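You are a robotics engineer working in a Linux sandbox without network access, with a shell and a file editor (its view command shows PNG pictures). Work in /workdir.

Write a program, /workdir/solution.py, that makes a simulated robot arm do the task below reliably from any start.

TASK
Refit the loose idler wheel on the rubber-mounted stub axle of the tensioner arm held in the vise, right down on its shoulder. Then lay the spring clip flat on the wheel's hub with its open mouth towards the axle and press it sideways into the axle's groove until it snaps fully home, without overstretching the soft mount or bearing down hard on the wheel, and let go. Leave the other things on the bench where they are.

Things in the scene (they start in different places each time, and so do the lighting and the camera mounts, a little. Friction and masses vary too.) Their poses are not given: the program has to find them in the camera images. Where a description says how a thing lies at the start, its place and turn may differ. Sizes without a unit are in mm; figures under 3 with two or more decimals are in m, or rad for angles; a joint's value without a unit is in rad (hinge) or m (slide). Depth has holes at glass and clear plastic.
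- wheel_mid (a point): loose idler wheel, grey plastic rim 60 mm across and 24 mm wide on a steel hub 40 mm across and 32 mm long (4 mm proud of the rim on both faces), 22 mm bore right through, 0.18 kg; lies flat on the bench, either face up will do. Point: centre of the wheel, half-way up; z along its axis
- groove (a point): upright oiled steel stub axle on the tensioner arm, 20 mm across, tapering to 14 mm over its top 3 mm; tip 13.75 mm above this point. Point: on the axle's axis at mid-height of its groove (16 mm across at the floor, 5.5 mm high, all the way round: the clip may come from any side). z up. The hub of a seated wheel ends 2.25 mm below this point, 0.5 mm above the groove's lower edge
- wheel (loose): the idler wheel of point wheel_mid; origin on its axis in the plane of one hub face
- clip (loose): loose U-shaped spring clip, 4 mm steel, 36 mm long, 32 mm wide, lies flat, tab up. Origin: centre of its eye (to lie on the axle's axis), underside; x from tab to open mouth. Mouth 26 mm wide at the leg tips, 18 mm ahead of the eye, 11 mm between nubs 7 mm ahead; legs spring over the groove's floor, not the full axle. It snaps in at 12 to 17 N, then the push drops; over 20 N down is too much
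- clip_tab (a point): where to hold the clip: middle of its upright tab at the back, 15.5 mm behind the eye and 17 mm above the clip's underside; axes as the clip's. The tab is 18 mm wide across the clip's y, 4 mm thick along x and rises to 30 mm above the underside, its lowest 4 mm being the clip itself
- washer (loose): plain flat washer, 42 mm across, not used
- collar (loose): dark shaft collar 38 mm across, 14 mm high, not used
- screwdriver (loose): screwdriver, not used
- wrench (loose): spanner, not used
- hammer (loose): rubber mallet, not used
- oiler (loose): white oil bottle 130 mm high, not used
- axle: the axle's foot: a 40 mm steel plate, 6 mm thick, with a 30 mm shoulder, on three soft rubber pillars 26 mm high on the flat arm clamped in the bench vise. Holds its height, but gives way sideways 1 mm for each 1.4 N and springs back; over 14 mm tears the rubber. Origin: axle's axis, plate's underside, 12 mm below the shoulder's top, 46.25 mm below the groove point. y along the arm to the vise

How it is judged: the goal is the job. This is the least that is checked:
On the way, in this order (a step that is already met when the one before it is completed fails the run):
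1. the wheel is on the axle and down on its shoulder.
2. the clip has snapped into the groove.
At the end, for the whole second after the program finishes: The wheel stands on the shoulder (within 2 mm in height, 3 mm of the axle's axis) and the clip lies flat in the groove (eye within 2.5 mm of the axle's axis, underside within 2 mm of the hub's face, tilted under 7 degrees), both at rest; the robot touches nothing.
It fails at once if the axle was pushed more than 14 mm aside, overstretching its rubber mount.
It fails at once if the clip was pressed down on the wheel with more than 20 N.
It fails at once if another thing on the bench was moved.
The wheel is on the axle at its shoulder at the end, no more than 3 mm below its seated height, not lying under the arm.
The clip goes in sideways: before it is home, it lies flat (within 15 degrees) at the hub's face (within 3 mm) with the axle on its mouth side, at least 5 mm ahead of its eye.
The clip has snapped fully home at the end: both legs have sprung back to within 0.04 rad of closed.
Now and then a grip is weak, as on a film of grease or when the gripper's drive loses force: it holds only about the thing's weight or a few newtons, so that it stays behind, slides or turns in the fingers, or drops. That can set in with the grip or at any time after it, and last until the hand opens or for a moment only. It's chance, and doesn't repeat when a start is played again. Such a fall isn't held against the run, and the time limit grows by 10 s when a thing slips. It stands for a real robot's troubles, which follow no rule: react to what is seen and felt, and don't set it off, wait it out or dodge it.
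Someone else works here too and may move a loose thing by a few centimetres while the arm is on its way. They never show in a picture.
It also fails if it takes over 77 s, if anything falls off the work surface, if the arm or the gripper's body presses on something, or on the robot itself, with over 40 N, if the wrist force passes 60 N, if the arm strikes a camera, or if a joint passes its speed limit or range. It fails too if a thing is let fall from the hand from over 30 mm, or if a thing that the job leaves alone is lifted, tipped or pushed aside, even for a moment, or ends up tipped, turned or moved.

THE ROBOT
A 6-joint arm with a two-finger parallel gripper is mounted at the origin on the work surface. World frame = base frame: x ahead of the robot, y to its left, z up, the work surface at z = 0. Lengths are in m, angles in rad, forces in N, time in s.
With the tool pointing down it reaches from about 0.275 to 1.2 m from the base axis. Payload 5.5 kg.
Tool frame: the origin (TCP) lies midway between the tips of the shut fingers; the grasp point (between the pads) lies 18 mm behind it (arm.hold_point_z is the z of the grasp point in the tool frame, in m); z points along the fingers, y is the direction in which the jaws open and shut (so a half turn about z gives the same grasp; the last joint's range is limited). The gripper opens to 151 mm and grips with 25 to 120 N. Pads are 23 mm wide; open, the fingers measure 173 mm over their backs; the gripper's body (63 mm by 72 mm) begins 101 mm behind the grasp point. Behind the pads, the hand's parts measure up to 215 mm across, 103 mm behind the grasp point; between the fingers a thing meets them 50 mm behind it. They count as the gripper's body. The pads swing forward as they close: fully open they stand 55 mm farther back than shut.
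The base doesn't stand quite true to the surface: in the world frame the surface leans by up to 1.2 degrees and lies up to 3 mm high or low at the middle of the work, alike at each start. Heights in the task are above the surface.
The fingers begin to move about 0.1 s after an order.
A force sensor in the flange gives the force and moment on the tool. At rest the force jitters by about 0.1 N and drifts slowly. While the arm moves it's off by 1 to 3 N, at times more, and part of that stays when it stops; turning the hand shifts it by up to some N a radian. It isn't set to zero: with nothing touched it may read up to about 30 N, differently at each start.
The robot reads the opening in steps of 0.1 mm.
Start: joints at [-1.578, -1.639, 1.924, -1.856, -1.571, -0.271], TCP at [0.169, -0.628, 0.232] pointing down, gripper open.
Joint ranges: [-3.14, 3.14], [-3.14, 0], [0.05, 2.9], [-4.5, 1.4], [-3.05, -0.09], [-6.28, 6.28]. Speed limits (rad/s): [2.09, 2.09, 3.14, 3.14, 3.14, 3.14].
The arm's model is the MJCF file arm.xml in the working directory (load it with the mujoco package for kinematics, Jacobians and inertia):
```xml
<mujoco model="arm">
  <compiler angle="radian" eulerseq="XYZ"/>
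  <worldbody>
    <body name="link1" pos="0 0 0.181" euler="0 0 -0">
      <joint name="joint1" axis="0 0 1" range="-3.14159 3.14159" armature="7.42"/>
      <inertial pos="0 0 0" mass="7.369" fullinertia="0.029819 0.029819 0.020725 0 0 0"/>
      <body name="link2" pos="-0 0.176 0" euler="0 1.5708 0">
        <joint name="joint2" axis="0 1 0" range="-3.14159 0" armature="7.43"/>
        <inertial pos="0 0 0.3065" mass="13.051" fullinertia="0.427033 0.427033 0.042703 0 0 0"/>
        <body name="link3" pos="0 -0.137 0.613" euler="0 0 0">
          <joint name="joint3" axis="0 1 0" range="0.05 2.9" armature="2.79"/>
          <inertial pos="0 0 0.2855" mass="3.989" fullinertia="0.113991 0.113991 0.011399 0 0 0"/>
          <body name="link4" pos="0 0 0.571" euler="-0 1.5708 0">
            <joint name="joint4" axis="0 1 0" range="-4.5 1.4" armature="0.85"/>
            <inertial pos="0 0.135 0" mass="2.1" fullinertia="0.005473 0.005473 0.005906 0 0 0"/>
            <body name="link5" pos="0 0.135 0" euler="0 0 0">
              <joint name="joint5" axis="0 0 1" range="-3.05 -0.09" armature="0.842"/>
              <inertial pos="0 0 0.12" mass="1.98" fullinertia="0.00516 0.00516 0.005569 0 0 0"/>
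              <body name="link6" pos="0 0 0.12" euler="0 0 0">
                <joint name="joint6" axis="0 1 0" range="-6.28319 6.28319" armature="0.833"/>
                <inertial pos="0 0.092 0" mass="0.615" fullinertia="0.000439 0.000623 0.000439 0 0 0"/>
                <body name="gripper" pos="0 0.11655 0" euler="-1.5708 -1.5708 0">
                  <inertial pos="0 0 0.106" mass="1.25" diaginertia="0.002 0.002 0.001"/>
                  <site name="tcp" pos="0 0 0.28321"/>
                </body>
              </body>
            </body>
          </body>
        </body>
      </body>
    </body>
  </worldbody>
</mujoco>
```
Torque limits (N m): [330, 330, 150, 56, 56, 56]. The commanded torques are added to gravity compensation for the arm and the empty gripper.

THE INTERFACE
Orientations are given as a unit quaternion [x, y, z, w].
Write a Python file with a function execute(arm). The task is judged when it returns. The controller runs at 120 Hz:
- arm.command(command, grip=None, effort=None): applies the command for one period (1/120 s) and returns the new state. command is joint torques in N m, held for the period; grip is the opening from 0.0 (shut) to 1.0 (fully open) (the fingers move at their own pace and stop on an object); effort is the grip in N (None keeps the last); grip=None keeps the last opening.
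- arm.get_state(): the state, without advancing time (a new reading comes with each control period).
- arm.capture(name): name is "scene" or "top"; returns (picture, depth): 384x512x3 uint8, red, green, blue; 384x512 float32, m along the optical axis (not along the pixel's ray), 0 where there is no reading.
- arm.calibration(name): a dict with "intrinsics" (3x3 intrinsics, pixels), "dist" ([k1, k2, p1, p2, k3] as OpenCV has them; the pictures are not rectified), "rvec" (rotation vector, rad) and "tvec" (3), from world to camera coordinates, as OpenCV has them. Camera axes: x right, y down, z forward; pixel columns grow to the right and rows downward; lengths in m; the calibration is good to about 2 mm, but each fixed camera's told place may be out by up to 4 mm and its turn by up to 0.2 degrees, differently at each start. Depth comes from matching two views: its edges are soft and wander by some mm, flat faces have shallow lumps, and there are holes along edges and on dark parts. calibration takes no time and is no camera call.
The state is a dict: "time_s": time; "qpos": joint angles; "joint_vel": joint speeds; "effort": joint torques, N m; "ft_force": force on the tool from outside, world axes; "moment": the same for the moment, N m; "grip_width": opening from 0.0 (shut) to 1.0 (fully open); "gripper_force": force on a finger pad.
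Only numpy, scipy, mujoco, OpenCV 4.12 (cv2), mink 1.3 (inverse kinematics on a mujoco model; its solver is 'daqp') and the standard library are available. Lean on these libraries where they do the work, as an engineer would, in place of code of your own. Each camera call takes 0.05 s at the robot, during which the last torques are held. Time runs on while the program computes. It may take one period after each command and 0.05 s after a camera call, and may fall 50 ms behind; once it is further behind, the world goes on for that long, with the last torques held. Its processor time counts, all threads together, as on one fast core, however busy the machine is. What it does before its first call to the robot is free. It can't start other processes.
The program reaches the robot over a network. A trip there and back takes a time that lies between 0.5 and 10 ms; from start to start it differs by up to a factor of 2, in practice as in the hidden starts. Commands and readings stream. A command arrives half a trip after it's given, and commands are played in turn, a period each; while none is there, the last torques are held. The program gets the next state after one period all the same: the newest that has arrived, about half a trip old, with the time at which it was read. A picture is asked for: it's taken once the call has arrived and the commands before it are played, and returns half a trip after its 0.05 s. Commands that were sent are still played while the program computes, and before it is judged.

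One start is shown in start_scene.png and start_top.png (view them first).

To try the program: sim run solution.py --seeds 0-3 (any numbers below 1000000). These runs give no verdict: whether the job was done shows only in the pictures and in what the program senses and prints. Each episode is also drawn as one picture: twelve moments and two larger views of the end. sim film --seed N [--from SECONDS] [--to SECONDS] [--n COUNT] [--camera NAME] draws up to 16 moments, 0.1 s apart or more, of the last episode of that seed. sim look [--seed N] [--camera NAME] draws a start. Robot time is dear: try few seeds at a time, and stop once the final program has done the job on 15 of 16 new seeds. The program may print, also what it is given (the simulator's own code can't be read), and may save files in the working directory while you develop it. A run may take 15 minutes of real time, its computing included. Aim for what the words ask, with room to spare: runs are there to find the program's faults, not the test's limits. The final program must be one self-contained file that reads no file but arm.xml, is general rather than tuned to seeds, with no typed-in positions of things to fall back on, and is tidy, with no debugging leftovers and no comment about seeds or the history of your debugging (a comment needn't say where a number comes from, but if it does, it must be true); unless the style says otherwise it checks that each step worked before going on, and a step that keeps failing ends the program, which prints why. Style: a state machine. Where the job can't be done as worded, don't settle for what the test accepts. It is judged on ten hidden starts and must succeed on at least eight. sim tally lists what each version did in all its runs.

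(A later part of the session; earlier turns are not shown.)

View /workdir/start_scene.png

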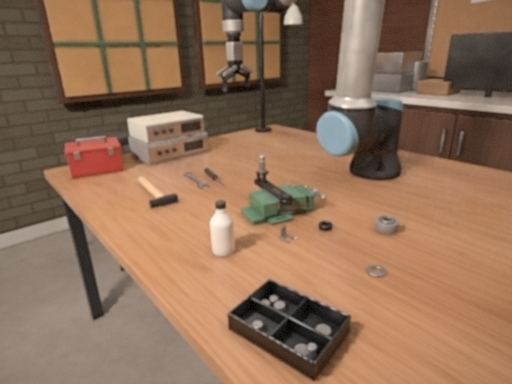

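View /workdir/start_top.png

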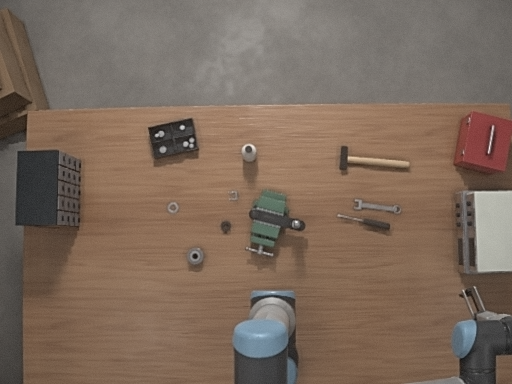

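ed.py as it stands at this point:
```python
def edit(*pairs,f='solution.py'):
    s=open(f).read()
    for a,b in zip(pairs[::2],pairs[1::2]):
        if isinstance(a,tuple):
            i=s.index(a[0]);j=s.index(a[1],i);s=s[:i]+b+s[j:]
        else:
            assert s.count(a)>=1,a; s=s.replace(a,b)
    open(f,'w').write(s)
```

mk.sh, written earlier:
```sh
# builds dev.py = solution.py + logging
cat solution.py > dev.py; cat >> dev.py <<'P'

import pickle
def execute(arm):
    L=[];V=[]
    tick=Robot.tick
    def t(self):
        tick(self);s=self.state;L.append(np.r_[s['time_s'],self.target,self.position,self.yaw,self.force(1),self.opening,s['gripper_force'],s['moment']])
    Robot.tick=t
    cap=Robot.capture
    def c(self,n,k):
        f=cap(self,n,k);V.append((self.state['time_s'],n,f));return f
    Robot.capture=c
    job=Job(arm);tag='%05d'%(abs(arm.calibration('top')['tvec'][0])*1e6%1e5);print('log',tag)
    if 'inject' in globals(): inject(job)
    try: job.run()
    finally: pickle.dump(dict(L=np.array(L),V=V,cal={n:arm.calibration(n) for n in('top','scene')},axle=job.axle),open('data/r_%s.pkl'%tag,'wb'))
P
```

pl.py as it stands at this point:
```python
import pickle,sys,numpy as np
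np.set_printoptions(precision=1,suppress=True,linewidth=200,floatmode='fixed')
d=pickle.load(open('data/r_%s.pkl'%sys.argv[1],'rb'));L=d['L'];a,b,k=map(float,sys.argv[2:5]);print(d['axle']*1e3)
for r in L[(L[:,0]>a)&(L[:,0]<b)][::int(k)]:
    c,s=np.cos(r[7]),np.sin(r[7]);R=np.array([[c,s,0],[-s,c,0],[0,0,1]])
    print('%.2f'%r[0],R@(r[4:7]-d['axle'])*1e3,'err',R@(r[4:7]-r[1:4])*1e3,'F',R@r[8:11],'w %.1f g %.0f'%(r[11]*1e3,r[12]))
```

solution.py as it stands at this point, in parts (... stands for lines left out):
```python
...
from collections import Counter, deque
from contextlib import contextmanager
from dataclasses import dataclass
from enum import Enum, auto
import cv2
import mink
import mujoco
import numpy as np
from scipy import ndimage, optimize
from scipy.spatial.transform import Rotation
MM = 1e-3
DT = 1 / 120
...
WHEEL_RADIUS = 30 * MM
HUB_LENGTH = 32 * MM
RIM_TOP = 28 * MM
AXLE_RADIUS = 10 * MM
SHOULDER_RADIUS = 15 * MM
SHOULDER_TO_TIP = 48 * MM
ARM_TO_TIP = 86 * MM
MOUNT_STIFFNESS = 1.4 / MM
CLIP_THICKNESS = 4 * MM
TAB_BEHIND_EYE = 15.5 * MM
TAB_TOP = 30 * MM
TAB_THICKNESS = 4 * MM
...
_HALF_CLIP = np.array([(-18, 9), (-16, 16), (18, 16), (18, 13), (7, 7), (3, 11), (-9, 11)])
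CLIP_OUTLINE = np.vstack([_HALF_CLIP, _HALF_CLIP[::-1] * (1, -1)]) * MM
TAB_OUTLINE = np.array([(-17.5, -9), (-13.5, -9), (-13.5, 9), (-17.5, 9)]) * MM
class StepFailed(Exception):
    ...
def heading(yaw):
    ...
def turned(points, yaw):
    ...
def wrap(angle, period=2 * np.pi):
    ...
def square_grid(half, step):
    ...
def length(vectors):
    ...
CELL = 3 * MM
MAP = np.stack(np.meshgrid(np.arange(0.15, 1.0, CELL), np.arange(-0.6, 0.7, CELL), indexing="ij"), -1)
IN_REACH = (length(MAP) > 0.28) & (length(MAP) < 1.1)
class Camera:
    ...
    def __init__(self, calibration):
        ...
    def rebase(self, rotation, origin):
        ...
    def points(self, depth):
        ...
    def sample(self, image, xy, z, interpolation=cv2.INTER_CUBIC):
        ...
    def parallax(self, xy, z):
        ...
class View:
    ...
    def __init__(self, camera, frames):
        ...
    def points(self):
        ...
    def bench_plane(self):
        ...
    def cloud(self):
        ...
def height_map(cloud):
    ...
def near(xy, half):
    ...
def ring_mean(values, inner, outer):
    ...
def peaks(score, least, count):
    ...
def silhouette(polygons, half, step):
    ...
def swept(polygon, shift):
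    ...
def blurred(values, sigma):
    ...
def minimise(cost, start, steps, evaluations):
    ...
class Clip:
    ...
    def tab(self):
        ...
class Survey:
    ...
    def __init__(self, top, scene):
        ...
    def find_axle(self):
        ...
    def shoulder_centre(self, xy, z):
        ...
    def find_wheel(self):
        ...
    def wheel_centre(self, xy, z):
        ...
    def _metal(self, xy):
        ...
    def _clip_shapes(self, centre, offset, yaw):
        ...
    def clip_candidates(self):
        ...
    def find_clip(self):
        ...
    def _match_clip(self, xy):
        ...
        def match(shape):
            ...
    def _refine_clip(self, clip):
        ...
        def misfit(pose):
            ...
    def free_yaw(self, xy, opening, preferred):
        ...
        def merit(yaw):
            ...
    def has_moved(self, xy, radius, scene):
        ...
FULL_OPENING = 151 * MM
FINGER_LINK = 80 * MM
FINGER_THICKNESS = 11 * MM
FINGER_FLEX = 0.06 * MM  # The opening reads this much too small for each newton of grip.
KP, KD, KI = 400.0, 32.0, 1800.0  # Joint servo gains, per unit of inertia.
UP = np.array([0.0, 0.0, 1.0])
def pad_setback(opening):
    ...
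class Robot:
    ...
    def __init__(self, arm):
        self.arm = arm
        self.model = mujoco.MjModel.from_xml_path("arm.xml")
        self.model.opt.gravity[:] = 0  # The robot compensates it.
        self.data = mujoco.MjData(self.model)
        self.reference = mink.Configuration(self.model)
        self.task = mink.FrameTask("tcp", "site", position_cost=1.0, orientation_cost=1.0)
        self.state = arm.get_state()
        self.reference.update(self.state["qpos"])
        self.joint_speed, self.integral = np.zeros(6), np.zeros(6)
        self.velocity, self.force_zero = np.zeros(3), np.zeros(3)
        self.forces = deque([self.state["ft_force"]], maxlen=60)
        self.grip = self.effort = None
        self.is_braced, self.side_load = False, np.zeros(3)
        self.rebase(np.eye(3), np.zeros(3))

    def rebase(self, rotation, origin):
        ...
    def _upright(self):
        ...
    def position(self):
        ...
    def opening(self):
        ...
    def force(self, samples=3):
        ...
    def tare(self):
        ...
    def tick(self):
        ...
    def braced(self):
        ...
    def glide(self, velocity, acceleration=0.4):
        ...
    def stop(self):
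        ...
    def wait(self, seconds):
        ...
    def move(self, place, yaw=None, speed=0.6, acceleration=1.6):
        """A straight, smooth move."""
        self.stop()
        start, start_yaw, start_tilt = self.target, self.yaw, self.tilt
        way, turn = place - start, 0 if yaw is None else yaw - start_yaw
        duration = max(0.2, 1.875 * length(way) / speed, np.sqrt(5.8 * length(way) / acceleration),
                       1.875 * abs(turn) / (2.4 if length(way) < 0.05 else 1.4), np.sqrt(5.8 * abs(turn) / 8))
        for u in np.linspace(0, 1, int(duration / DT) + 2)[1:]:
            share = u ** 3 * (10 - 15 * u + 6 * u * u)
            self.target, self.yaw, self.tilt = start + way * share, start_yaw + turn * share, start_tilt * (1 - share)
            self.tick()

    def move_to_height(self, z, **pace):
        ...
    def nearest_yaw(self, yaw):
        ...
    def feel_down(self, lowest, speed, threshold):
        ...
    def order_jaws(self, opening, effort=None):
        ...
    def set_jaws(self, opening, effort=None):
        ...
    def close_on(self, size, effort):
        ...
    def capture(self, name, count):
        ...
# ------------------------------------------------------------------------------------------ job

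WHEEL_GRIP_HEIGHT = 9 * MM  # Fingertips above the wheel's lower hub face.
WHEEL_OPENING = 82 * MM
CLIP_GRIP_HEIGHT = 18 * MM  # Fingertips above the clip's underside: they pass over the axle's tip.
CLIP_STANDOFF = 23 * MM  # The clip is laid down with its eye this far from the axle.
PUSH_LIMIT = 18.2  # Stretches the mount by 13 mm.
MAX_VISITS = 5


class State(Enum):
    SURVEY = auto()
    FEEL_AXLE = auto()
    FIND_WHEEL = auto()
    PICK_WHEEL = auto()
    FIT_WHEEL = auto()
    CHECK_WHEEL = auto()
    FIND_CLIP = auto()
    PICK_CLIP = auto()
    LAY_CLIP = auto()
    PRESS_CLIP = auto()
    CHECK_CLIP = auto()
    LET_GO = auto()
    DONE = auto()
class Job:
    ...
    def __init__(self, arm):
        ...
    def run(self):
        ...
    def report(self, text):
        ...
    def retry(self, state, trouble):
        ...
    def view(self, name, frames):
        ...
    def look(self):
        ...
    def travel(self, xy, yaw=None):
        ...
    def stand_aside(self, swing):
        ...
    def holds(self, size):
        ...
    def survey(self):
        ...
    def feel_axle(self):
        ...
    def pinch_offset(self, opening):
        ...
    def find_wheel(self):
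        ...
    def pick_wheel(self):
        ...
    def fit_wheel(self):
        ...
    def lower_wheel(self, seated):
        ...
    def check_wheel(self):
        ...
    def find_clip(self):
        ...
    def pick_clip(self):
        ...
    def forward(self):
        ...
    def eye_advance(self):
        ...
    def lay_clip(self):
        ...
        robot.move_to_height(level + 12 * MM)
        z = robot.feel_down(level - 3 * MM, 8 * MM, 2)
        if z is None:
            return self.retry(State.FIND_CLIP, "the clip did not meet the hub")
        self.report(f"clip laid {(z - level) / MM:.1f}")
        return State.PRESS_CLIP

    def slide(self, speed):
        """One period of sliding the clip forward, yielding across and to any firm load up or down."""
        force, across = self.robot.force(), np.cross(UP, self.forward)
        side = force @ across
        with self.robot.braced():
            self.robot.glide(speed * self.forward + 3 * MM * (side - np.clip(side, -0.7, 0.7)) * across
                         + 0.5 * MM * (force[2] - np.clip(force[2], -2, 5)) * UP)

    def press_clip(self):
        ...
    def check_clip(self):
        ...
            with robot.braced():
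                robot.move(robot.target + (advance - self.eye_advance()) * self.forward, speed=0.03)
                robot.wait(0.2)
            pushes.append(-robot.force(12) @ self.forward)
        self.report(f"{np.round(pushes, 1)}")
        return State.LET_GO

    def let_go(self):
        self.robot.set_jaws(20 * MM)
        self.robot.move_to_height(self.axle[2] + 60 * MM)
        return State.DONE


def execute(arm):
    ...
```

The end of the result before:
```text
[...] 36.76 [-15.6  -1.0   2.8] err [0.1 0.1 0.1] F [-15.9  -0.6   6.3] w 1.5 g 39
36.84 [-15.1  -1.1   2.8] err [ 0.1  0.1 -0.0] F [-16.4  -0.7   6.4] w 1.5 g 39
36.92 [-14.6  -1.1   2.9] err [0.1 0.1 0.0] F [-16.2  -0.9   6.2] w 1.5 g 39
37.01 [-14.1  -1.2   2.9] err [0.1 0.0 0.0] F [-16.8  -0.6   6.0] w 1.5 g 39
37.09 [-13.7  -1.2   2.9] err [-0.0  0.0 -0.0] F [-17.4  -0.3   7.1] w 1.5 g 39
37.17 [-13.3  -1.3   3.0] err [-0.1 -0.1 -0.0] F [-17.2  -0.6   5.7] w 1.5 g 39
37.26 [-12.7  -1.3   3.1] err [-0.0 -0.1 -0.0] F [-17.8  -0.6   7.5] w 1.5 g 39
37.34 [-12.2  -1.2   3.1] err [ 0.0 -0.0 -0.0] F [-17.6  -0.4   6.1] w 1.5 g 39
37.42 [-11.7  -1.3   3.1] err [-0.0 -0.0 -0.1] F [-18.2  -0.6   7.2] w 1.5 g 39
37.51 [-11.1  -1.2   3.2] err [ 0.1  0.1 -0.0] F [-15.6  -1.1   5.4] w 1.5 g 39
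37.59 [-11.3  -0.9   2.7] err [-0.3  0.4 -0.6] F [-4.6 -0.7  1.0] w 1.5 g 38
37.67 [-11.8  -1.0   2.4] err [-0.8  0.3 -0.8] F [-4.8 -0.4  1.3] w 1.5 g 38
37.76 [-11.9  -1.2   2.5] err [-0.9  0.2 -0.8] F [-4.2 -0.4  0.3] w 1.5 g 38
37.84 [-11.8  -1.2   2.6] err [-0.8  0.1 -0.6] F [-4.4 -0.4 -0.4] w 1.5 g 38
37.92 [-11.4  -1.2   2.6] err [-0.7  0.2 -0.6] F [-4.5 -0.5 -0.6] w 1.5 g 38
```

```bash
cd /workdir; python - <<'E'
from ed import edit
edit(('    def slide(self','    def let_go'),'''    def push(self, samples=4):
        return -self.robot.force(samples) @ self.forward

    def slide(self, speed):
        """One period of sliding the clip along the hub.

        The push pitches the clip nose down in the pads, where its legs would drag on the hub.
        The hand leans against that until the hub is unloaded, and yields to any side load.
        """
        robot, across = self.robot, np.cross(self.forward, UP)
        side, load = robot.force(6) @ across, robot.force(6)[2]
        lean = robot.tilt @ across + np.clip(0.07 * (load - 0.3), -0.3, 0.15) * DT
        robot.tilt = np.clip(lean, -0.01, 0.015 + 0.005 * PUSH_LIMIT) * across
        with robot.braced():
            robot.glide(speed * self.forward + 3 * MM * (side - np.clip(side, -0.3, 0.3)) * across
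                        + MM * (load - np.clip(load, -6, 6)) * UP)

    def press_clip(self):
        robot, peak = self.robot, 0
        while True:
            push = self.push()
            peak = max(peak, push)
            if peak > 8 and push < peak - 4:
                for _ in range(50):
                    self.slide(0)
                self.report(f"the clip snapped at {peak:.1f} N, {self.eye_advance() / MM:.1f}")
                return State.CHECK_CLIP
            if push > PUSH_LIMIT or self.eye_advance() > 6 * MM:
                while self.eye_advance() > -CLIP_STANDOFF:
                    self.slide(-20 * MM)
                raise StepFailed("no snap")
            self.slide(12 * MM if push < 8 else 6 * MM)

    def check_clip(self):
        """A clip that is home takes the axle along both ways."""
        robot, pushes = self.robot, []
        for advance in (4 * MM, -3 * MM, 0):
            with robot.braced():
                robot.move(robot.target + (advance - self.eye_advance()) * self.forward, speed=0.03)
                robot.wait(0.2)
            pushes.append(self.push(12))
        self.report(f"{np.round(pushes, 1)}")
        return State.LET_GO

''')
edit("s['moment']]","s['moment'],length(self.tilt)]",f='mk.sh')
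edit("r[12]))","r[12]),'%.3f'%r[-1])",f='pl.py')
E
sh mk.sh; sim run dev.py --seeds 1; python pl.py 00291 33.3 38.5 8
```

```text
seed 1: ran (48.59 s, 0.22 s of it while the program computed)
  peaks (forces smoothed over 0.04 s; joint_speed as a share of its limit): {'wrist_N': 17.32, 'joint_speed': 0.76}
  printed:
    log 00291
      9.9 s  axle felt [ 3.3 -6.4  4.2] mm from where it was seen
     22.7 s  hub felt -0.1 mm above its seated height
     27.0 s  tab felt at 32.9
     29.6 s  the clip stayed behind; going to FIND_CLIP
     35.1 s  tab felt at 32.9
     41.4 s  clip laid 0.2
     44.9 s  the clip snapped at 18.2 N, 2.8
     46.3 s  [ 4.6 -3.1  0.4]
     47.1 s  done: the wheel is seated and the clip is home
seed 1 drawn, picture: /workdir/pics/film_26_1.png
1 run
[685.8  -4.4 160.0]
33.31 [-298.4 -134.0  -14.8] err [-0.0 -0.2  0.2] F [1.3 0.6 2.3] w 0.0 g 0 0.000
33.38 [-298.4 -134.1  -40.7] err [-0.0 -0.3 -0.1] F [ 0.2 -0.6 -0.5] w 0.0 g 0 0.000
33.44 [-298.4 -134.1  -66.3] err [-0.0 -0.4 -0.3] F [-0.1  0.1 -0.4] w -0.0 g 0 0.000
33.51 [-298.4 -134.0  -88.7] err [-0.0 -0.3 -0.5] F [ 0.5 -0.3 -1.3] w 0.0 g 0 0.000
33.58 [-298.4 -133.9 -105.2] err [ 0.0 -0.1 -0.5] F [-0.4 -0.2 -2.4] w 0.0 g 0 0.000
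33.64 [-298.3 -133.7 -114.8] err [ 0.0  0.1 -0.5] F [ 0.3  0.6 -1.4] w 0.0 g 0 0.000
33.71 [-298.4 -133.6 -118.0] err [-0.0  0.2 -0.2] F [-0.3  0.6 -0.9] w -0.0 g 0 0.000
33.77 [-298.4 -133.5 -117.9] err [0.0 0.3 0.1] F [-0.1  0.3  0.6] w 0.0 g 0 0.000
33.95 [-298.4 -133.6 -117.5] err [-0.0  0.1  0.4] F [0.3 0.1 0.5] w 0.0 g 0 0.000
34.02 [-298.4 -133.7 -117.8] err [0.0 0.1 0.2] F [0.3 0.2 0.0] w 0.0 g 0 0.000
34.08 [-298.4 -133.7 -117.9] err [-0.0  0.1  0.1] F [0.0 0.1 0.1] w -0.0 g 0 0.000
34.15 [-298.3 -133.7 -118.3] err [0.0 0.0 0.0] F [-0.2  0.1 -0.1] w 0.0 g 0 0.000
34.22 [-298.3 -133.8 -119.2] err [ 0.0 -0.0 -0.0] F [-0.3 -0.3  0.2] w 0.0 g 0 0.000
34.28 [-298.3 -133.8 -120.0] err [ 0.0 -0.0 -0.0] F [-0.3 -0.2  0.4] w -0.0 g 0 0.000
34.35 [-298.4 -133.8 -120.8] err [ 0.0  0.0 -0.0] F [ 0.3 -0.1  0.3] w 0.0 g 0 0.000
34.42 [-298.4 -133.7 -121.5] err [0.0 0.1 0.0] F [-0.3 -0.5  0.1] w 0.0 g 0 0.000
34.48 [-298.4 -133.7 -122.3] err [0.0 0.1 0.0] F [-0.1 -0.1  0.5] w -0.0 g 0 0.000
34.55 [-298.4 -133.8 -123.1] err [-0.0  0.0  0.0] F [-0.4 -0.0  0.4] w -0.0 g 0 0.000
34.62 [-298.4 -133.7 -123.9] err [0.0 0.0 0.1] F [-0.2 -0.0  0.9] w 0.0 g 0 0.000
34.68 [-298.3 -133.7 -124.7] err [0.0 0.0 0.0] F [-0.1  0.1  0.7] w 0.0 g 0 0.000
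34.75 [-298.4 -133.9 -125.6] err [-0.0 -0.1 -0.1] F [-0.0 -0.4 -0.1] w 0.0 g 0 0.000
34.82 [-298.4 -133.8 -126.4] err [-0.0 -0.1 -0.1] F [ 0.0  0.0 -0.0] w 0.0 g 0 0.000
34.88 [-298.4 -133.7 -127.1] err [-0.0  0.1  0.0] F [ 0.7 -2.9  9.2] w 0.0 g 5 0.000
34.95 [-298.2 -133.5 -126.9] err [0.1 0.3 0.3] F [-0.0  0.2  0.5] w 0.0 g 0 0.000
35.02 [-298.3 -133.7 -126.9] err [0.1 0.1 0.1] F [ 0.1 -0.1  0.2] w 0.0 g 0 0.000
35.08 [-298.4 -133.8 -126.9] err [-0.0 -0.0 -0.0] F [-0.0 -0.1  0.3] w 0.0 g 0 0.000
35.15 [-298.4 -133.9 -126.8] err [-0.0 -0.1 -0.1] F [ 0.1  0.2 -0.1] w -0.0 g 0 0.000
35.22 [-298.4 -133.8 -125.9] err [-0.0 -0.0 -0.1] F [-0.0 -0.2  0.3] w 0.0 g 0 0.000
35.28 [-298.4 -133.8 -125.1] err [-0.0 -0.0  0.0] F [-0.2 -0.1  0.3] w 0.0 g 0 0.000
35.35 [-298.4 -133.9 -125.2] err [-0.1 -0.1 -0.0] F [-0.0 -0.1 -0.1] w 0.0 g 0 0.000
35.42 [-298.4 -133.9 -125.2] err [-0.0 -0.1 -0.1] F [-0.3 -0.4 -0.1] w 0.6 g 0 0.000
35.48 [-298.4 -133.8 -125.2] err [ 0.0 -0.0 -0.1] F [-0.1 -0.1  0.2] w 10.3 g 0 0.000
35.55 [-298.3 -133.8 -125.1] err [0.0 0.0 0.0] F [-0.1 -0.5 -0.1] w 19.5 g 0 0.000
35.62 [-298.3 -133.8 -125.1] err [ 0.0  0.0 -0.0] F [-0.2 -0.1 -0.1] w 20.0 g 0 0.000
35.68 [-298.4 -133.8 -125.2] err [-0.0 -0.0 -0.0] F [-0.1 -0.5  0.2] w 20.0 g 0 0.000
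35.75 [-298.4 -133.8 -125.1] err [-0.0  0.0  0.0] F [-0.4 -0.4  0.1] w 20.0 g 0 0.000
35.82 [-298.4 -133.8 -125.1] err [-0.0 -0.0 -0.0] F [-0.2 -0.6 -0.3] w 20.0 g 0 0.000
35.88 [-298.4 -133.7 -125.4] err [-0.0  0.0  0.1] F [0.1 0.4 0.8] w 20.0 g 0 0.000
35.95 [-298.4 -133.8 -127.3] err [-0.0 -0.0  0.1] F [ 0.1 -0.1  0.9] w 20.0 g 0 0.000
36.02 [-298.4 -133.8 -129.4] err [-0.1 -0.0 -0.0] F [0.1 0.1 0.2] w 20.0 g 0 0.000
36.08 [-298.4 -133.8 -131.4] err [-0.0 -0.0 -0.0] F [0.1 0.1 0.2] w 20.0 g 0 0.000
36.15 [-298.3 -133.8 -133.4] err [ 0.0 -0.0 -0.1] F [-0.2  0.0 -0.0] w 20.0 g 0 0.000
36.22 [-298.4 -133.8 -135.4] err [-0.0 -0.0 -0.1] F [-0.3  0.2  0.3] w 20.0 g 0 0.000
36.28 [-298.3 -133.8 -137.4] err [ 0.0 -0.0 -0.0] F [-0.3  0.2  0.2] w 20.0 g 0 0.000
36.35 [-298.4 -133.8 -139.0] err [ 0.0  0.0 -0.1] F [ 0.3  0.3 -0.2] w 20.0 g 0 0.000
36.42 [-298.3 -133.7 -139.2] err [ 0.0  0.0 -0.0] F [ 0.4  0.4 -0.1] w 20.0 g 0 0.000
36.48 [-298.3 -133.7 -139.1] err [0.0 0.0 0.0] F [0.1 0.2 0.2] w 20.0 g 0 0.000
36.55 [-298.4 -133.7 -139.1] err [0.0 0.0 0.1] F [0.3 0.3 0.2] w 14.1 g 0 0.000
36.62 [-298.4 -133.8 -139.1] err [-0.0 -0.0  0.0] F [0.1 0.2 0.2] w 11.4 g 0 0.000
36.68 [-298.4 -133.8 -139.2] err [-0.0 -0.0 -0.0] F [0.0 0.1 0.2] w 8.8 g 0 0.000
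36.75 [-298.4 -133.8 -139.2] err [-0.0 -0.1 -0.0] F [0.3 0.1 0.3] w 6.1 g 0 0.000
36.82 [-298.3 -133.8 -139.1] err [0.1 0.0 0.0] F [ 0.6 -1.6  6.5] w 3.6 g 6 0.000
36.88 [-298.3 -133.5 -138.8] err [0.1 0.3 0.3] F [ 0.2 -0.0  0.2] w 1.5 g 37 0.000
36.95 [-298.3 -133.5 -138.8] err [0.0 0.3 0.3] F [ 0.5 -0.6  3.2] w 1.5 g 37 0.000
37.02 [-298.3 -133.5 -138.8] err [0.0 0.3 0.3] F [ 0.5 -0.5  4.0] w 1.5 g 37 0.000
37.08 [-298.3 -133.7 -137.9] err [ 0.0  0.1 -0.1] F [ 0.3 -0.0 -3.5] w 1.5 g 37 0.000
37.15 [-298.4 -134.0 -131.4] err [-0.0 -0.2 -0.5] F [-0.0  0.5 -2.5] w 1.5 g 37 0.000
37.22 [-298.4 -134.0 -122.6] err [-0.0 -0.2 -0.2] F [0.4 0.1 1.4] w 1.5 g 37 0.000
37.28 [-298.4 -134.0 -119.0] err [-0.1 -0.2  0.2] F [-0.1  0.2  1.4] w 1.5 g 37 0.000
37.35 [-298.5 -134.2 -119.0] err [-0.1 -0.4 -0.2] F [-0.1  0.5 -2.6] w 1.5 g 37 0.000
37.42 [-298.4 -134.1 -115.2] err [-0.1 -0.3 -0.5] F [-0.5  0.8 -3.2] w 1.5 g 37 0.000
37.48 [-298.4 -133.9 -105.0] err [-0.0 -0.1 -0.6] F [-0.4  1.1 -4.2] w 1.5 g 37 0.000
37.55 [-298.4 -133.8  -87.9] err [-0.0  0.0 -0.4] F [-0.2  0.5 -4.0] w 1.5 g 37 0.000
37.62 [-298.4 -133.7  -65.1] err [ 0.0  0.1 -0.1] F [-1.2  1.2 -1.8] w 1.5 g 37 0.000
37.68 [-298.4 -133.7  -39.4] err [-0.0  0.1  0.1] F [-0.4  0.5 -0.7] w 1.5 g 37 0.000
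37.75 [-298.3 -133.7  -13.8] err [0.0 0.1 0.4] F [-0.0  0.8 -0.8] w 1.5 g 37 0.000
37.82 [-298.3 -133.8    8.8] err [0.0 0.0 0.5] F [-0.1 -0.0  1.3] w 1.5 g 37 0.000
37.88 [-298.3 -133.8   25.9] err [ 0.0 -0.0  0.6] F [0.5 0.9 2.6] w 1.5 g 37 0.000
37.95 [-298.4 -133.9   36.1] err [-0.0 -0.1  0.5] F [-0.6 -0.5  2.1] w 1.5 g 37 0.000
38.02 [-298.4 -134.0   39.8] err [-0.0 -0.2  0.2] F [0.2 0.2 0.6] w 1.5 g 37 0.000
38.08 [-298.4 -134.0   39.8] err [-0.0 -0.3 -0.2] F [-0.3  0.1 -1.5] w 1.5 g 37 0.000
38.15 [-297.4 -133.6   39.7] err [-0.2 -0.2 -0.3] F [-2.2 -0.3 -0.5] w 1.5 g 37 0.000
38.22 [-292.6 -131.6   39.8] err [-0.3 -0.2 -0.2] F [-2.6 -0.5 -1.2] w 1.5 g 37 0.000
38.28 [-282.2 -127.4   39.8] err [-0.4 -0.2 -0.2] F [-2.4 -0.2 -0.8] w 1.5 g 37 0.000
38.35 [-265.2 -120.6   39.9] err [-0.4 -0.2 -0.1] F [-2.7 -0.1  0.4] w 1.5 g 37 0.000
38.42 [-241.8 -111.4   39.9] err [-0.3 -0.2 -0.1] F [-4.2 -0.8 -0.7] w 1.5 g 37 0.000
38.48 [-212.8  -99.9   39.9] err [-0.2 -0.2 -0.1] F [-2.2  0.2 -0.3] w 1.5 g 37 0.000
```

```bash
cd /workdir; python pl.py 00291 28.5 29.6 6;  python pl.py 00291 41.8 45.2 8
```

```text
[685.8  -4.4 160.0]
28.51 [-304.4 -118.1 -139.1] err [0.0 0.0 0.0] F [0.3 0.1 0.6] w 12.7 g 0 0.000
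28.56 [-304.4 -118.1 -139.1] err [0.1 0.0 0.0] F [0.3 0.2 0.5] w 10.8 g 0 0.000
28.61 [-304.5 -118.1 -139.1] err [ 0.0 -0.0  0.0] F [0.3 0.3 0.5] w 8.8 g 0 0.000
28.66 [-304.5 -118.0 -139.1] err [0.0 0.0 0.0] F [0.0 0.3 0.4] w 6.7 g 0 0.000
28.71 [-304.5 -118.0 -139.1] err [0.0 0.1 0.1] F [0.7 0.3 0.3] w 4.7 g 0 0.000
28.76 [-304.4 -117.9 -139.0] err [0.0 0.2 0.2] F [ 0.0 -1.4  6.0] w 3.1 g 11 0.000
28.81 [-304.4 -117.7 -138.7] err [0.1 0.4 0.4] F [0.3 0.5 0.5] w 1.5 g 37 0.000
28.86 [-304.4 -117.7 -138.8] err [0.1 0.4 0.4] F [-0.0 -0.8  4.5] w 1.5 g 37 0.000
28.91 [-304.4 -117.7 -138.8] err [0.1 0.4 0.4] F [ 0.2 -1.0  5.5] w 1.5 g 37 0.000
28.96 [-304.4 -117.7 -138.8] err [0.1 0.4 0.3] F [-0.0 -0.1  3.9] w 1.5 g 37 0.000
29.01 [-304.5 -118.0 -137.9] err [-0.0  0.1 -0.2] F [-0.2  0.6 -3.2] w 1.5 g 37 0.000
29.06 [-304.6 -118.3 -133.6] err [-0.1 -0.3 -0.6] F [ 0.1  0.1 -3.2] w 3.6 g 6 0.000
29.11 [-304.6 -118.4 -126.8] err [-0.1 -0.3 -0.5] F [-0.0  0.4 -0.4] w 3.7 g 3 0.000
29.16 [-304.5 -118.3 -121.1] err [-0.0 -0.2 -0.1] F [-0.2  0.1  2.4] w 1.9 g 0 0.000
29.21 [-304.5 -118.2 -119.0] err [-0.0 -0.2  0.2] F [-0.1  0.1  1.9] w 0.0 g 0 0.000
29.26 [-304.5 -118.3 -119.1] err [-0.0 -0.2  0.0] F [ 0.1 -0.2 -0.2] w 0.0 g 0 0.000
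29.31 [-304.5 -118.3 -119.2] err [-0.0 -0.2 -0.1] F [ 0.0 -0.2  0.1] w 0.0 g 0 0.000
29.36 [-304.5 -118.2 -119.2] err [-0.0 -0.2 -0.1] F [ 0.2 -0.1 -0.2] w 3.8 g 0 0.000
29.41 [-304.5 -118.2 -119.2] err [-0.1 -0.1 -0.1] F [-0.4 -0.1 -0.0] w 11.7 g 0 0.000
29.46 [-304.5 -118.1 -119.2] err [-0.0 -0.1 -0.1] F [-0.0 -0.1  0.1] w 19.1 g 0 0.000
29.51 [-304.5 -118.1 -119.2] err [ 0.0 -0.0 -0.1] F [-0.1  0.1  0.0] w 20.0 g 0 0.000
29.56 [-304.5 -118.1 -119.2] err [ 0.0 -0.0 -0.1] F [0.0 0.4 0.2] w 20.0 g 0 0.000
[685.8  -4.4 160.0]
41.81 [34.0  0.0  2.3] err [-0.1  0.0  0.0] F [ 0.1 -0.6  0.7] w 1.5 g 37 0.002
41.88 [33.2  0.0  2.3] err [-0.1  0.1  0.0] F [1.2 0.1 0.5] w 1.5 g 37 0.002
41.94 [32.4  0.0  2.3] err [-0.1  0.1  0.0] F [ 0.5  0.1 -0.4] w 1.5 g 37 0.001
42.01 [31.7 -0.1  2.3] err [-0.0 -0.1  0.0] F [-0.7  0.1  0.1] w 1.5 g 37 0.001
42.08 [31.0 -0.1  2.3] err [ 0.1 -0.1 -0.0] F [-0.6 -0.5  1.0] w 1.5 g 37 0.001
42.14 [30.1 -0.1  2.3] err [ 0.0 -0.0 -0.0] F [ 1.0 -0.4  0.3] w 1.5 g 37 0.001
42.21 [29.3  0.0  2.3] err [-0.0  0.1  0.0] F [1.5 0.0 0.2] w 1.5 g 37 0.002
42.27 [28.5  0.1  2.4] err [0.0 0.1 0.1] F [1.3 0.6 0.4] w 1.5 g 37 0.002
42.34 [27.8  0.1  2.3] err [0.0 0.1 0.0] F [1.8 0.9 1.2] w 1.5 g 37 0.001
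42.41 [27.2  0.1  2.3] err [ 0.2 -0.0  0.0] F [3.7 0.6 0.7] w 1.5 g 37 0.002
42.48 [26.2  0.2  2.3] err [0.1 0.1 0.0] F [3.8 0.9 0.4] w 1.5 g 37 0.004
42.54 [25.4  0.3  2.4] err [0.1 0.0 0.1] F [4.7 0.6 1.2] w 1.5 g 37 0.006
42.61 [24.7  0.3  2.4] err [0.2 0.0 0.1] F [6.3 0.3 0.5] w 1.5 g 37 0.008
42.67 [23.8  0.4  2.4] err [0.1 0.1 0.1] F [6.3 0.1 0.7] w 1.5 g 38 0.010
42.74 [23.0  0.4  2.4] err [0.0 0.1 0.1] F [7.2 0.0 1.3] w 1.5 g 38 0.013
42.81 [22.4  0.4  2.4] err [0.0 0.1 0.1] F [9.3 0.1 0.9] w 1.5 g 38 0.016
42.88 [21.9  0.5  2.4] err [-0.1  0.2  0.1] F [ 9.9 -0.3  1.2] w 1.5 g 38 0.020
42.94 [21.5  0.5  2.4] err [-0.1  0.2  0.1] F [9.9 0.0 1.2] w 1.5 g 38 0.023
43.01 [21.2  0.4  2.3] err [-0.0  0.1  0.0] F [10.1  0.3  1.3] w 1.5 g 38 0.028
43.08 [20.8  0.3  2.3] err [0.0 0.0 0.0] F [11.0  0.2  1.4] w 1.7 g 38 0.033
43.14 [20.4  0.3  2.3] err [-0.0 -0.0  0.0] F [11.3  0.3  1.4] w 1.7 g 39 0.037
43.21 [20.1  0.3  2.3] err [ 0.1 -0.0  0.0] F [11.8  0.7  0.7] w 1.7 g 39 0.041
43.27 [19.7  0.2  2.3] err [ 0.1 -0.1  0.0] F [12.1  0.4  0.8] w 1.7 g 39 0.044
43.34 [19.3  0.3  2.3] err [ 0.1 -0.1 -0.0] F [12.9  0.4  0.9] w 1.7 g 39 0.047
43.41 [18.8  0.3  2.3] err [ 0.0 -0.1 -0.0] F [12.9  0.3  1.3] w 1.7 g 40 0.051
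43.48 [18.4  0.3  2.3] err [-0.0 -0.1 -0.0] F [13.6  0.7  1.4] w 1.7 g 40 0.055
43.54 [18.0  0.3  2.2] err [ 0.0 -0.1 -0.1] F [14.9  0.2  0.5] w 1.7 g 40 0.059
43.61 [17.4  0.4  2.2] err [-0.2 -0.1 -0.1] F [14.2  0.4  0.9] w 1.7 g 41 0.061
43.67 [17.1  0.4  2.3] err [-0.1 -0.1 -0.0] F [15.5  0.3  0.8] w 1.7 g 41 0.064
43.74 [16.7  0.4  2.3] err [-0.1 -0.1 -0.0] F [16.0  0.1  0.4] w 1.7 g 42 0.066
43.81 [16.3  0.5  2.3] err [-0.1 -0.0 -0.0] F [16.2  0.6  0.6] w 1.7 g 42 0.067
43.88 [16.0  0.5  2.3] err [-0.0 -0.1 -0.0] F [16.2  0.2  0.8] w 1.7 g 42 0.070
43.94 [15.5  0.5  2.3] err [-0.1 -0.0 -0.0] F [15.9  0.0  1.0] w 1.7 g 42 0.072
44.01 [15.2  0.6  2.3] err [-0.0  0.0 -0.0] F [16.8 -0.2  1.1] w 1.7 g 42 0.075
44.08 [14.9  0.6  2.3] err [ 0.1  0.1 -0.0] F [18.1 -0.0  0.8] w 1.7 g 43 0.078
44.14 [14.4  0.6  2.3] err [-0.0  0.1 -0.0] F [17.7  0.1  0.6] w 1.7 g 43 0.080
44.21 [14.0  0.6  2.2] err [-0.0  0.0 -0.1] F [16.9 -0.0  0.9] w 1.7 g 43 0.081
44.27 [13.7  0.6  2.3] err [ 0.1 -0.0 -0.0] F [17.5 -0.0  0.5] w 1.7 g 43 0.084
44.34 [13.2  0.6  2.3] err [-0.0  0.0 -0.0] F [17.0  0.2  0.5] w 1.7 g 43 0.084
44.41 [12.8  0.6  2.3] err [-0.0  0.0 -0.0] F [16.1 -0.0 -0.6] w 1.7 g 42 0.085
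44.48 [12.0  0.6  2.3] err [-0.7  0.1  0.0] F [-2.7  1.9 -1.8] w 1.5 g 38 0.087
44.54 [12.4  0.5  2.2] err [-0.3 -0.1 -0.1] F [-0.7  1.3  1.7] w 1.5 g 39 0.088
44.61 [12.7  0.5  2.3] err [ 0.1 -0.1 -0.0] F [7.0 0.5 0.6] w 1.5 g 39 0.089
44.67 [12.8  0.5  2.3] err [ 0.1 -0.1 -0.0] F [ 7.2  0.3 -0.5] w 1.5 g 38 0.088
44.74 [12.7  0.6  2.3] err [ 0.0 -0.0 -0.0] F [ 5.3  0.2 -0.7] w 1.5 g 38 0.085
44.81 [12.7  0.6  2.3] err [ 0.0 -0.0 -0.0] F [ 4.6  0.4 -0.5] w 1.5 g 38 0.082
44.88 [12.8  0.5  2.3] err [ 0.2 -0.0 -0.0] F [9.1 0.4 0.7] w 1.5 g 38 0.079
44.94 [11.3  0.7  2.3] err [-0.8  0.1  0.0] F [8.8 0.0 2.1] w 1.5 g 38 0.049
45.01 [10.6  0.7  2.4] err [-0.9  0.1  0.1] F [ 1.0  0.0 -0.8] w 1.5 g 38 0.007
45.08 [12.7  0.6  2.6] err [1.3 0.0 0.3] F [ 5.4 -0.6  0.2] w 1.5 g 37 0.000
45.14 [12.5  0.7  2.6] err [1.1 0.1 0.2] F [ 3.9 -0.3  1.1] w 1.5 g 37 0.000
```

```bash
cd /workdir; python - <<'E'
from ed import edit
edit(('    def slide(self','    def press_clip'),'''    def slide(self, speed, wiggle=0.0):
        """One period of sliding the clip along the hub.

        The push pitches the clip nose down in the pads, where its legs would drag on the hub.
        The hand leans against that until the hub is unloaded, and yields to any side load.
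        A wiggle about the axle breaks the nubs' friction, which lessens the push that is needed.
        """
        robot, across = self.robot, np.cross(self.forward, UP)
        side, load = robot.force(6) @ across, robot.force(6)[2]
        lean, twist = robot.tilt @ across, robot.tilt[2]
        lean_rate = np.clip(0.07 * (load - 0.3), 5 * (-0.01 - lean), 5 * (0.11 - lean))
        twist_rate = wiggle * WIGGLE_PACE * np.cos(WIGGLE_PACE * robot.state["time_s"]) - 3 * twist
        with robot.braced():
            robot.glide(speed * self.forward + MM * (load - np.clip(load, -6, 6)) * UP
                        + (3 * MM * (side - np.clip(side, -0.3, 0.3)) + TAB_TO_AXLE * robot.spin[2]) * across,
                        spin=np.clip(lean_rate, -0.3, 0.15) * across + twist_rate * UP)

''','self.slide(12 * MM if push < 8 else 6 * MM)','self.slide(12 * MM if push < 8 else 4 * MM, 0.06 if peak > 6 else 0)',
'MAX_VISITS = 5','TAB_TO_AXLE = 27 * MM  # While the nubs ride over the groove\'s floor.\nWIGGLE_PACE = 12.0  # rad/s\nMAX_VISITS = 5',
('    def glide','    def wait'),'''    def glide(self, velocity, acceleration=0.4, spin=0.0):
        """One period of motion, approaching a velocity and a rate of tilt."""
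        change = velocity - self.velocity
        self.velocity = self.velocity + change * min(1, acceleration * DT / max(length(change), 1e-9))
        self.spin = self.spin + 0.2 * (spin - self.spin)
        self.target, self.tilt = self.target + self.velocity * DT, self.tilt + self.spin * DT
        self.tick()

    def stop(self):
        while length(self.velocity) > 1e-6 or length(self.spin) > 3e-3:
            self.glide(np.zeros(3), 1.5)

''','self.velocity, self.force_zero = np.zeros(3), np.zeros(3)','self.velocity, self.spin, self.force_zero = np.zeros(3), np.zeros(3), np.zeros(3)',
'duration = max(0.2, 1.875','duration = max(0.2, np.sqrt(5 * length(start_tilt)), 1.875')
edit("length(self.tilt)]","self.tilt[2],length(self.tilt[:2])]",f='mk.sh')
edit("'%.3f'%r[-1])","'%.3f %.3f'%tuple(r[-2:]))","print(d['axle']*1e3)","a,b=(a+L[-1,0],b+L[-1,0]) if a<0 else (a,b)",f='pl.py')
E
sh mk.sh; sim run dev.py --seeds 1; python pl.py 00291 -6 -0.5 8
```

```text
seed 1: ran (41.26 s, 0.11 s of it while the program computed)
  peaks (forces smoothed over 0.04 s; joint_speed as a share of its limit): {'wrist_N': 12.36, 'joint_speed': 0.76}
  printed:
    log 00291
      9.8 s  axle felt [ 3.2 -6.3  4.2] mm from where it was seen
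     22.7 s  hub felt -0.1 mm above its seated height
     27.0 s  tab felt at 32.9
     33.4 s  clip laid 0.2
     37.0 s  the clip snapped at 13.3 N, 0.3
     39.0 s  [ 5.6 -3.4  0.5]
     39.8 s  done: the wheel is seated and the clip is home
seed 1 drawn, picture: /workdir/pics/film_27_1.png
1 run
33.97 [31.4  0.1  2.3] err [-0.2  0.0 -0.0] F [ 0.6  0.4 -0.1] w 1.5 g 37 0.000 0.003
34.03 [30.5  0.0  2.2] err [-0.3 -0.0 -0.1] F [1.0 0.5 0.8] w 1.5 g 37 0.000 0.002
34.10 [29.8  0.0  2.3] err [-0.1 -0.0 -0.0] F [1.4 0.5 0.3] w 1.5 g 37 0.000 0.002
34.17 [29.1  0.1  2.3] err [-0.0  0.0  0.0] F [1.9 0.9 0.1] w 1.5 g 37 0.000 0.002
34.23 [28.3  0.3  2.3] err [0.0 0.1 0.0] F [2.3 1.1 0.3] w 1.5 g 37 0.000 0.002
34.30 [27.6  0.5  2.4] err [0.0 0.2 0.1] F [2.6 0.9 0.6] w 1.5 g 37 0.000 0.002
34.37 [26.8  0.6  2.4] err [0.1 0.1 0.1] F [3.8 0.9 1.0] w 1.5 g 37 0.000 0.003
34.43 [26.1  0.8  2.4] err [0.2 0.1 0.1] F [4.8 0.8 0.9] w 1.5 g 37 0.000 0.005
34.50 [25.3  0.8  2.4] err [0.2 0.1 0.1] F [5.7 1.0 0.8] w 1.5 g 37 0.000 0.007
34.57 [24.4  0.9  2.4] err [ 0.1 -0.0  0.1] F [6.0 0.7 1.6] w 1.5 g 38 0.000 0.010
34.63 [23.7  1.5  2.4] err [0.2 0.0 0.1] F [6.9 0.4 1.8] w 1.5 g 38 0.020 0.014
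34.70 [22.9  2.2  2.3] err [0.2 0.1 0.0] F [8.2 0.7 1.4] w 1.5 g 38 0.039 0.019
34.77 [22.3  2.1  2.3] err [0.1 0.1 0.0] F [9.5 1.1 0.9] w 1.5 g 38 0.027 0.023
34.83 [22.0  1.1  2.3] err [-0.0  0.0  0.0] F [9.2 0.4 1.3] w 1.5 g 38 -0.012 0.026
34.90 [21.6 -0.0  2.3] err [-0.1 -0.0 -0.0] F [10.4  0.3  0.9] w 1.5 g 38 -0.052 0.031
34.97 [21.2 -0.5  2.3] err [-0.3 -0.0 -0.0] F [10.0 -0.1  1.6] w 1.5 g 38 -0.067 0.034
35.03 [21.0 -0.1  2.3] err [-0.2  0.0  0.0] F [11.2 -0.1  0.7] w 1.7 g 39 -0.048 0.039
35.10 [20.7  1.1  2.2] err [-0.2  0.0 -0.1] F [10.2  0.9  1.9] w 1.7 g 39 -0.004 0.041
35.17 [20.7  2.2  2.2] err [ 0.1 -0.1 -0.1] F [11.0  0.5  0.6] w 1.7 g 39 0.039 0.045
35.23 [20.4  2.9  2.2] err [ 0.0 -0.1 -0.1] F [9.8 0.7 0.5] w 1.7 g 39 0.055 0.047
35.30 [20.3  2.5  2.2] err [ 0.2 -0.1 -0.1] F [10.4  0.8  0.2] w 1.7 g 39 0.036 0.048
35.37 [20.0  1.4  2.2] err [ 0.1 -0.2 -0.1] F [10.0  0.3  0.1] w 1.7 g 39 -0.007 0.048
35.43 [19.8  0.2  2.2] err [ 0.2 -0.2 -0.1] F [10.5  0.4  0.8] w 1.7 g 39 -0.047 0.048
35.50 [19.5 -0.1  2.3] err [ 0.2 -0.1 -0.0] F [11.8 -0.2  0.2] w 1.7 g 39 -0.060 0.049
35.57 [19.0  0.6  2.2] err [-0.0  0.0 -0.0] F [12.0 -0.5  0.3] w 1.7 g 39 -0.037 0.049
35.63 [18.7  1.9  2.3] err [-0.1  0.1 -0.0] F [12.2  0.3  0.3] w 1.7 g 39 0.008 0.050
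35.70 [18.5  2.9  2.3] err [-0.1  0.1 -0.0] F [11.6  0.4  0.9] w 1.7 g 39 0.047 0.051
35.77 [18.4  3.3  2.2] err [ 0.1  0.0 -0.1] F [11.6  0.4  0.6] w 1.7 g 39 0.057 0.053
35.83 [18.1  2.7  2.3] err [ 0.1 -0.0 -0.0] F [11.4  0.7 -0.2] w 1.7 g 40 0.033 0.054
35.90 [17.8  1.4  2.3] err [ 0.1 -0.1 -0.0] F [11.6 -0.0  0.8] w 1.7 g 40 -0.012 0.053
35.97 [17.6  0.4  2.3] err [ 0.1 -0.0  0.0] F [12.1 -0.4  0.2] w 1.7 g 40 -0.050 0.054
36.03 [17.2  0.2  2.3] err [-0.0  0.1  0.0] F [13.1 -0.6 -0.0] w 1.7 g 40 -0.058 0.054
36.10 [16.8  0.9  2.3] err [-0.2  0.2  0.0] F [12.5 -0.4 -0.0] w 1.7 g 40 -0.030 0.053
36.17 [16.5  2.1  2.3] err [-0.1  0.2  0.1] F [11.6 -0.2 -0.3] w 1.7 g 40 0.015 0.051
36.23 [16.4  3.1  2.3] err [0.0 0.1 0.0] F [11.8  0.2  0.6] w 1.7 g 40 0.051 0.050
36.30 [16.4  3.2  2.3] err [0.3 0.0 0.1] F [11.5  0.2  0.2] w 1.7 g 39 0.056 0.050
36.37 [16.0  2.4  2.3] err [ 0.2 -0.1  0.0] F [12.7  0.1  0.7] w 1.7 g 39 0.027 0.051
36.43 [15.5  1.2  2.3] err [-0.1 -0.1  0.0] F [12.9  0.1  0.4] w 1.7 g 40 -0.019 0.052
36.50 [15.1  0.2  2.3] err [-0.3 -0.1  0.0] F [13.0  0.3  0.2] w 1.7 g 40 -0.053 0.055
36.57 [14.5  0.1  2.2] err [-0.6 -0.0 -0.1] F [ 3.5  0.4 -0.9] w 1.5 g 37 -0.055 0.056
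36.63 [14.4  0.6  2.3] err [-0.6  0.2  0.1] F [ 1.6  0.3 -0.6] w 1.5 g 37 -0.044 0.057
36.70 [14.9  0.7  2.3] err [-0.1  0.0 -0.0] F [1.6 0.2 2.0] w 1.5 g 38 -0.035 0.060
36.77 [15.3  0.9  2.3] err [ 0.2 -0.0 -0.0] F [2.7 0.8 0.9] w 1.5 g 38 -0.027 0.064
36.83 [15.3  1.0  2.3] err [ 0.2 -0.1 -0.0] F [ 2.2 -0.1  0.7] w 1.5 g 38 -0.022 0.066
36.90 [15.2  1.2  2.2] err [ 0.2 -0.0 -0.0] F [ 2.3 -0.4  0.7] w 1.5 g 38 -0.017 0.068
36.97 [15.2  1.3  2.3] err [ 0.1  0.0 -0.0] F [2.2 0.3 0.7] w 1.5 g 38 -0.014 0.070
37.03 [15.1  1.3  2.2] err [ 0.1 -0.0 -0.0] F [2.2 0.1 0.9] w 1.5 g 38 -0.012 0.071
37.10 [15.1  1.3  2.2] err [ 0.0 -0.0 -0.0] F [ 2.5 -0.1  1.1] w 1.5 g 38 -0.012 0.071
37.17 [14.9  1.3  2.3] err [-0.1 -0.0 -0.0] F [2.7 0.2 0.7] w 1.5 g 38 -0.011 0.070
37.23 [14.6  1.3  2.3] err [-0.1 -0.1 -0.0] F [ 3.3 -0.2  0.6] w 1.5 g 38 -0.011 0.065
37.30 [14.1  1.4  2.3] err [-0.1  0.0  0.0] F [3.8 0.3 0.4] w 1.5 g 38 -0.009 0.055
37.37 [13.5  1.3  2.3] err [-0.0 -0.0  0.1] F [3.3 0.4 0.8] w 1.5 g 38 -0.007 0.042
37.43 [13.0  1.3  2.3] err [ 0.2 -0.1  0.1] F [4.0 0.6 1.2] w 1.5 g 38 -0.004 0.027
37.50 [12.3  1.3  2.3] err [ 0.2 -0.1  0.0] F [3.8 0.7 0.8] w 1.5 g 38 -0.002 0.014
37.57 [11.9  1.3  2.4] err [ 0.3 -0.0  0.1] F [4.3 0.3 1.0] w 1.5 g 38 -0.001 0.005
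37.63 [11.8  1.4  2.4] err [0.4 0.1 0.2] F [4.6 0.2 1.1] w 1.5 g 38 -0.000 0.001
37.70 [11.7  1.4  2.4] err [0.3 0.1 0.2] F [ 5.2 -0.1  1.6] w 1.5 g 38 -0.000 0.000
37.77 [11.5  1.5  2.4] err [0.1 0.1 0.1] F [ 5.8 -0.1  1.8] w 1.5 g 38 -0.000 0.000
37.83 [11.3  1.5  2.4] err [-0.1  0.1  0.1] F [ 5.6 -0.0  1.6] w 1.5 g 38 -0.000 0.000
37.90 [11.3  1.5  2.4] err [-0.1  0.2  0.1] F [ 5.7 -0.1  1.9] w 1.5 g 38 -0.000 0.000
37.97 [11.5  1.5  2.4] err [-0.0  0.2  0.1] F [ 4.7 -0.1  1.4] w 1.5 g 38 -0.000 0.000
38.03 [12.5  1.5  2.4] err [-0.0  0.1  0.1] F [ 3.4 -0.0  2.0] w 1.5 g 38 -0.000 0.000
38.10 [14.1  1.4  2.3] err [-0.1  0.1  0.0] F [1.3 0.2 1.2] w 1.5 g 38 -0.000 0.000
38.17 [16.0  1.4  2.3] err [-0.1  0.1 -0.0] F [-1.0  0.7  1.3] w 1.5 g 38 -0.000 0.000
38.23 [17.6  1.3  2.2] err [-0.0 -0.0 -0.0] F [-2.4  1.1  1.8] w 1.5 g 38 -0.000 0.000
38.30 [18.4  1.2  2.2] err [-0.1 -0.2 -0.0] F [-2.9  0.8  2.5] w 1.5 g 38 -0.000 0.000
38.37 [18.4  1.2  2.3] err [-0.1 -0.1 -0.0] F [-3.1  0.8  1.5] w 1.5 g 38 -0.000 0.000
38.43 [18.5  1.2  2.2] err [-0.0 -0.1 -0.0] F [-3.2  0.8  2.0] w 1.5 g 38 -0.000 0.000
38.50 [18.6  1.3  2.3] err [ 0.1 -0.1 -0.0] F [-2.9  0.9  1.7] w 1.5 g 38 -0.000 0.000
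38.57 [18.6  1.3  2.3] err [ 0.1 -0.0 -0.0] F [-3.2  0.7  1.1] w 1.5 g 38 -0.000 0.000
38.63 [17.9  1.3  2.3] err [ 0.1 -0.1 -0.0] F [-1.3  1.0  1.9] w 1.5 g 38 -0.000 0.000
38.70 [16.1  1.3  2.3] err [ 0.1 -0.0 -0.0] F [-1.1  0.4  1.3] w 1.5 g 38 -0.000 0.000
38.77 [15.7  1.3  2.3] err [ 0.3 -0.0  0.0] F [-0.3  0.8  1.6] w 1.5 g 38 -0.000 0.000
38.83 [15.6  1.4  2.3] err [ 0.2  0.0 -0.0] F [0.1 0.7 2.2] w 1.5 g 38 -0.000 0.000
38.90 [15.4  1.4  2.3] err [-0.0  0.1 -0.0] F [0.2 0.3 1.7] w 1.5 g 38 -0.000 0.000
38.97 [15.4  1.4  2.3] err [-0.1  0.0 -0.0] F [0.6 0.5 2.4] w 1.5 g 38 -0.000 0.000
39.03 [15.4  1.4  2.3] err [-0.0  0.1  0.0] F [0.3 0.4 0.3] w 1.5 g 38 -0.000 0.000
39.10 [15.4  1.4  2.2] err [-0.0  0.1 -0.1] F [-0.0  0.3  0.8] w 5.3 g 0 -0.000 0.000
39.17 [15.4  1.3  2.1] err [-0.1 -0.0 -0.2] F [ 0.1 -0.0  0.4] w 15.9 g 0 -0.000 0.000
39.23 [15.3  1.3  2.1] err [-0.2 -0.1 -0.2] F [-0.2  0.3  0.2] w 20.0 g 0 -0.000 0.000
39.30 [15.4  1.3  2.2] err [-0.1 -0.1 -0.1] F [0.1 0.3 0.7] w 20.0 g 0 -0.000 0.000
39.37 [15.3  1.2  3.3] err [-0.1 -0.1 -0.3] F [ 0.0  0.2 -2.5] w 20.0 g 0 -0.000 0.000
39.43 [15.4  1.3 10.5] err [-0.0 -0.0 -0.5] F [-0.4  0.4 -2.9] w 20.0 g 0 -0.000 0.000
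```

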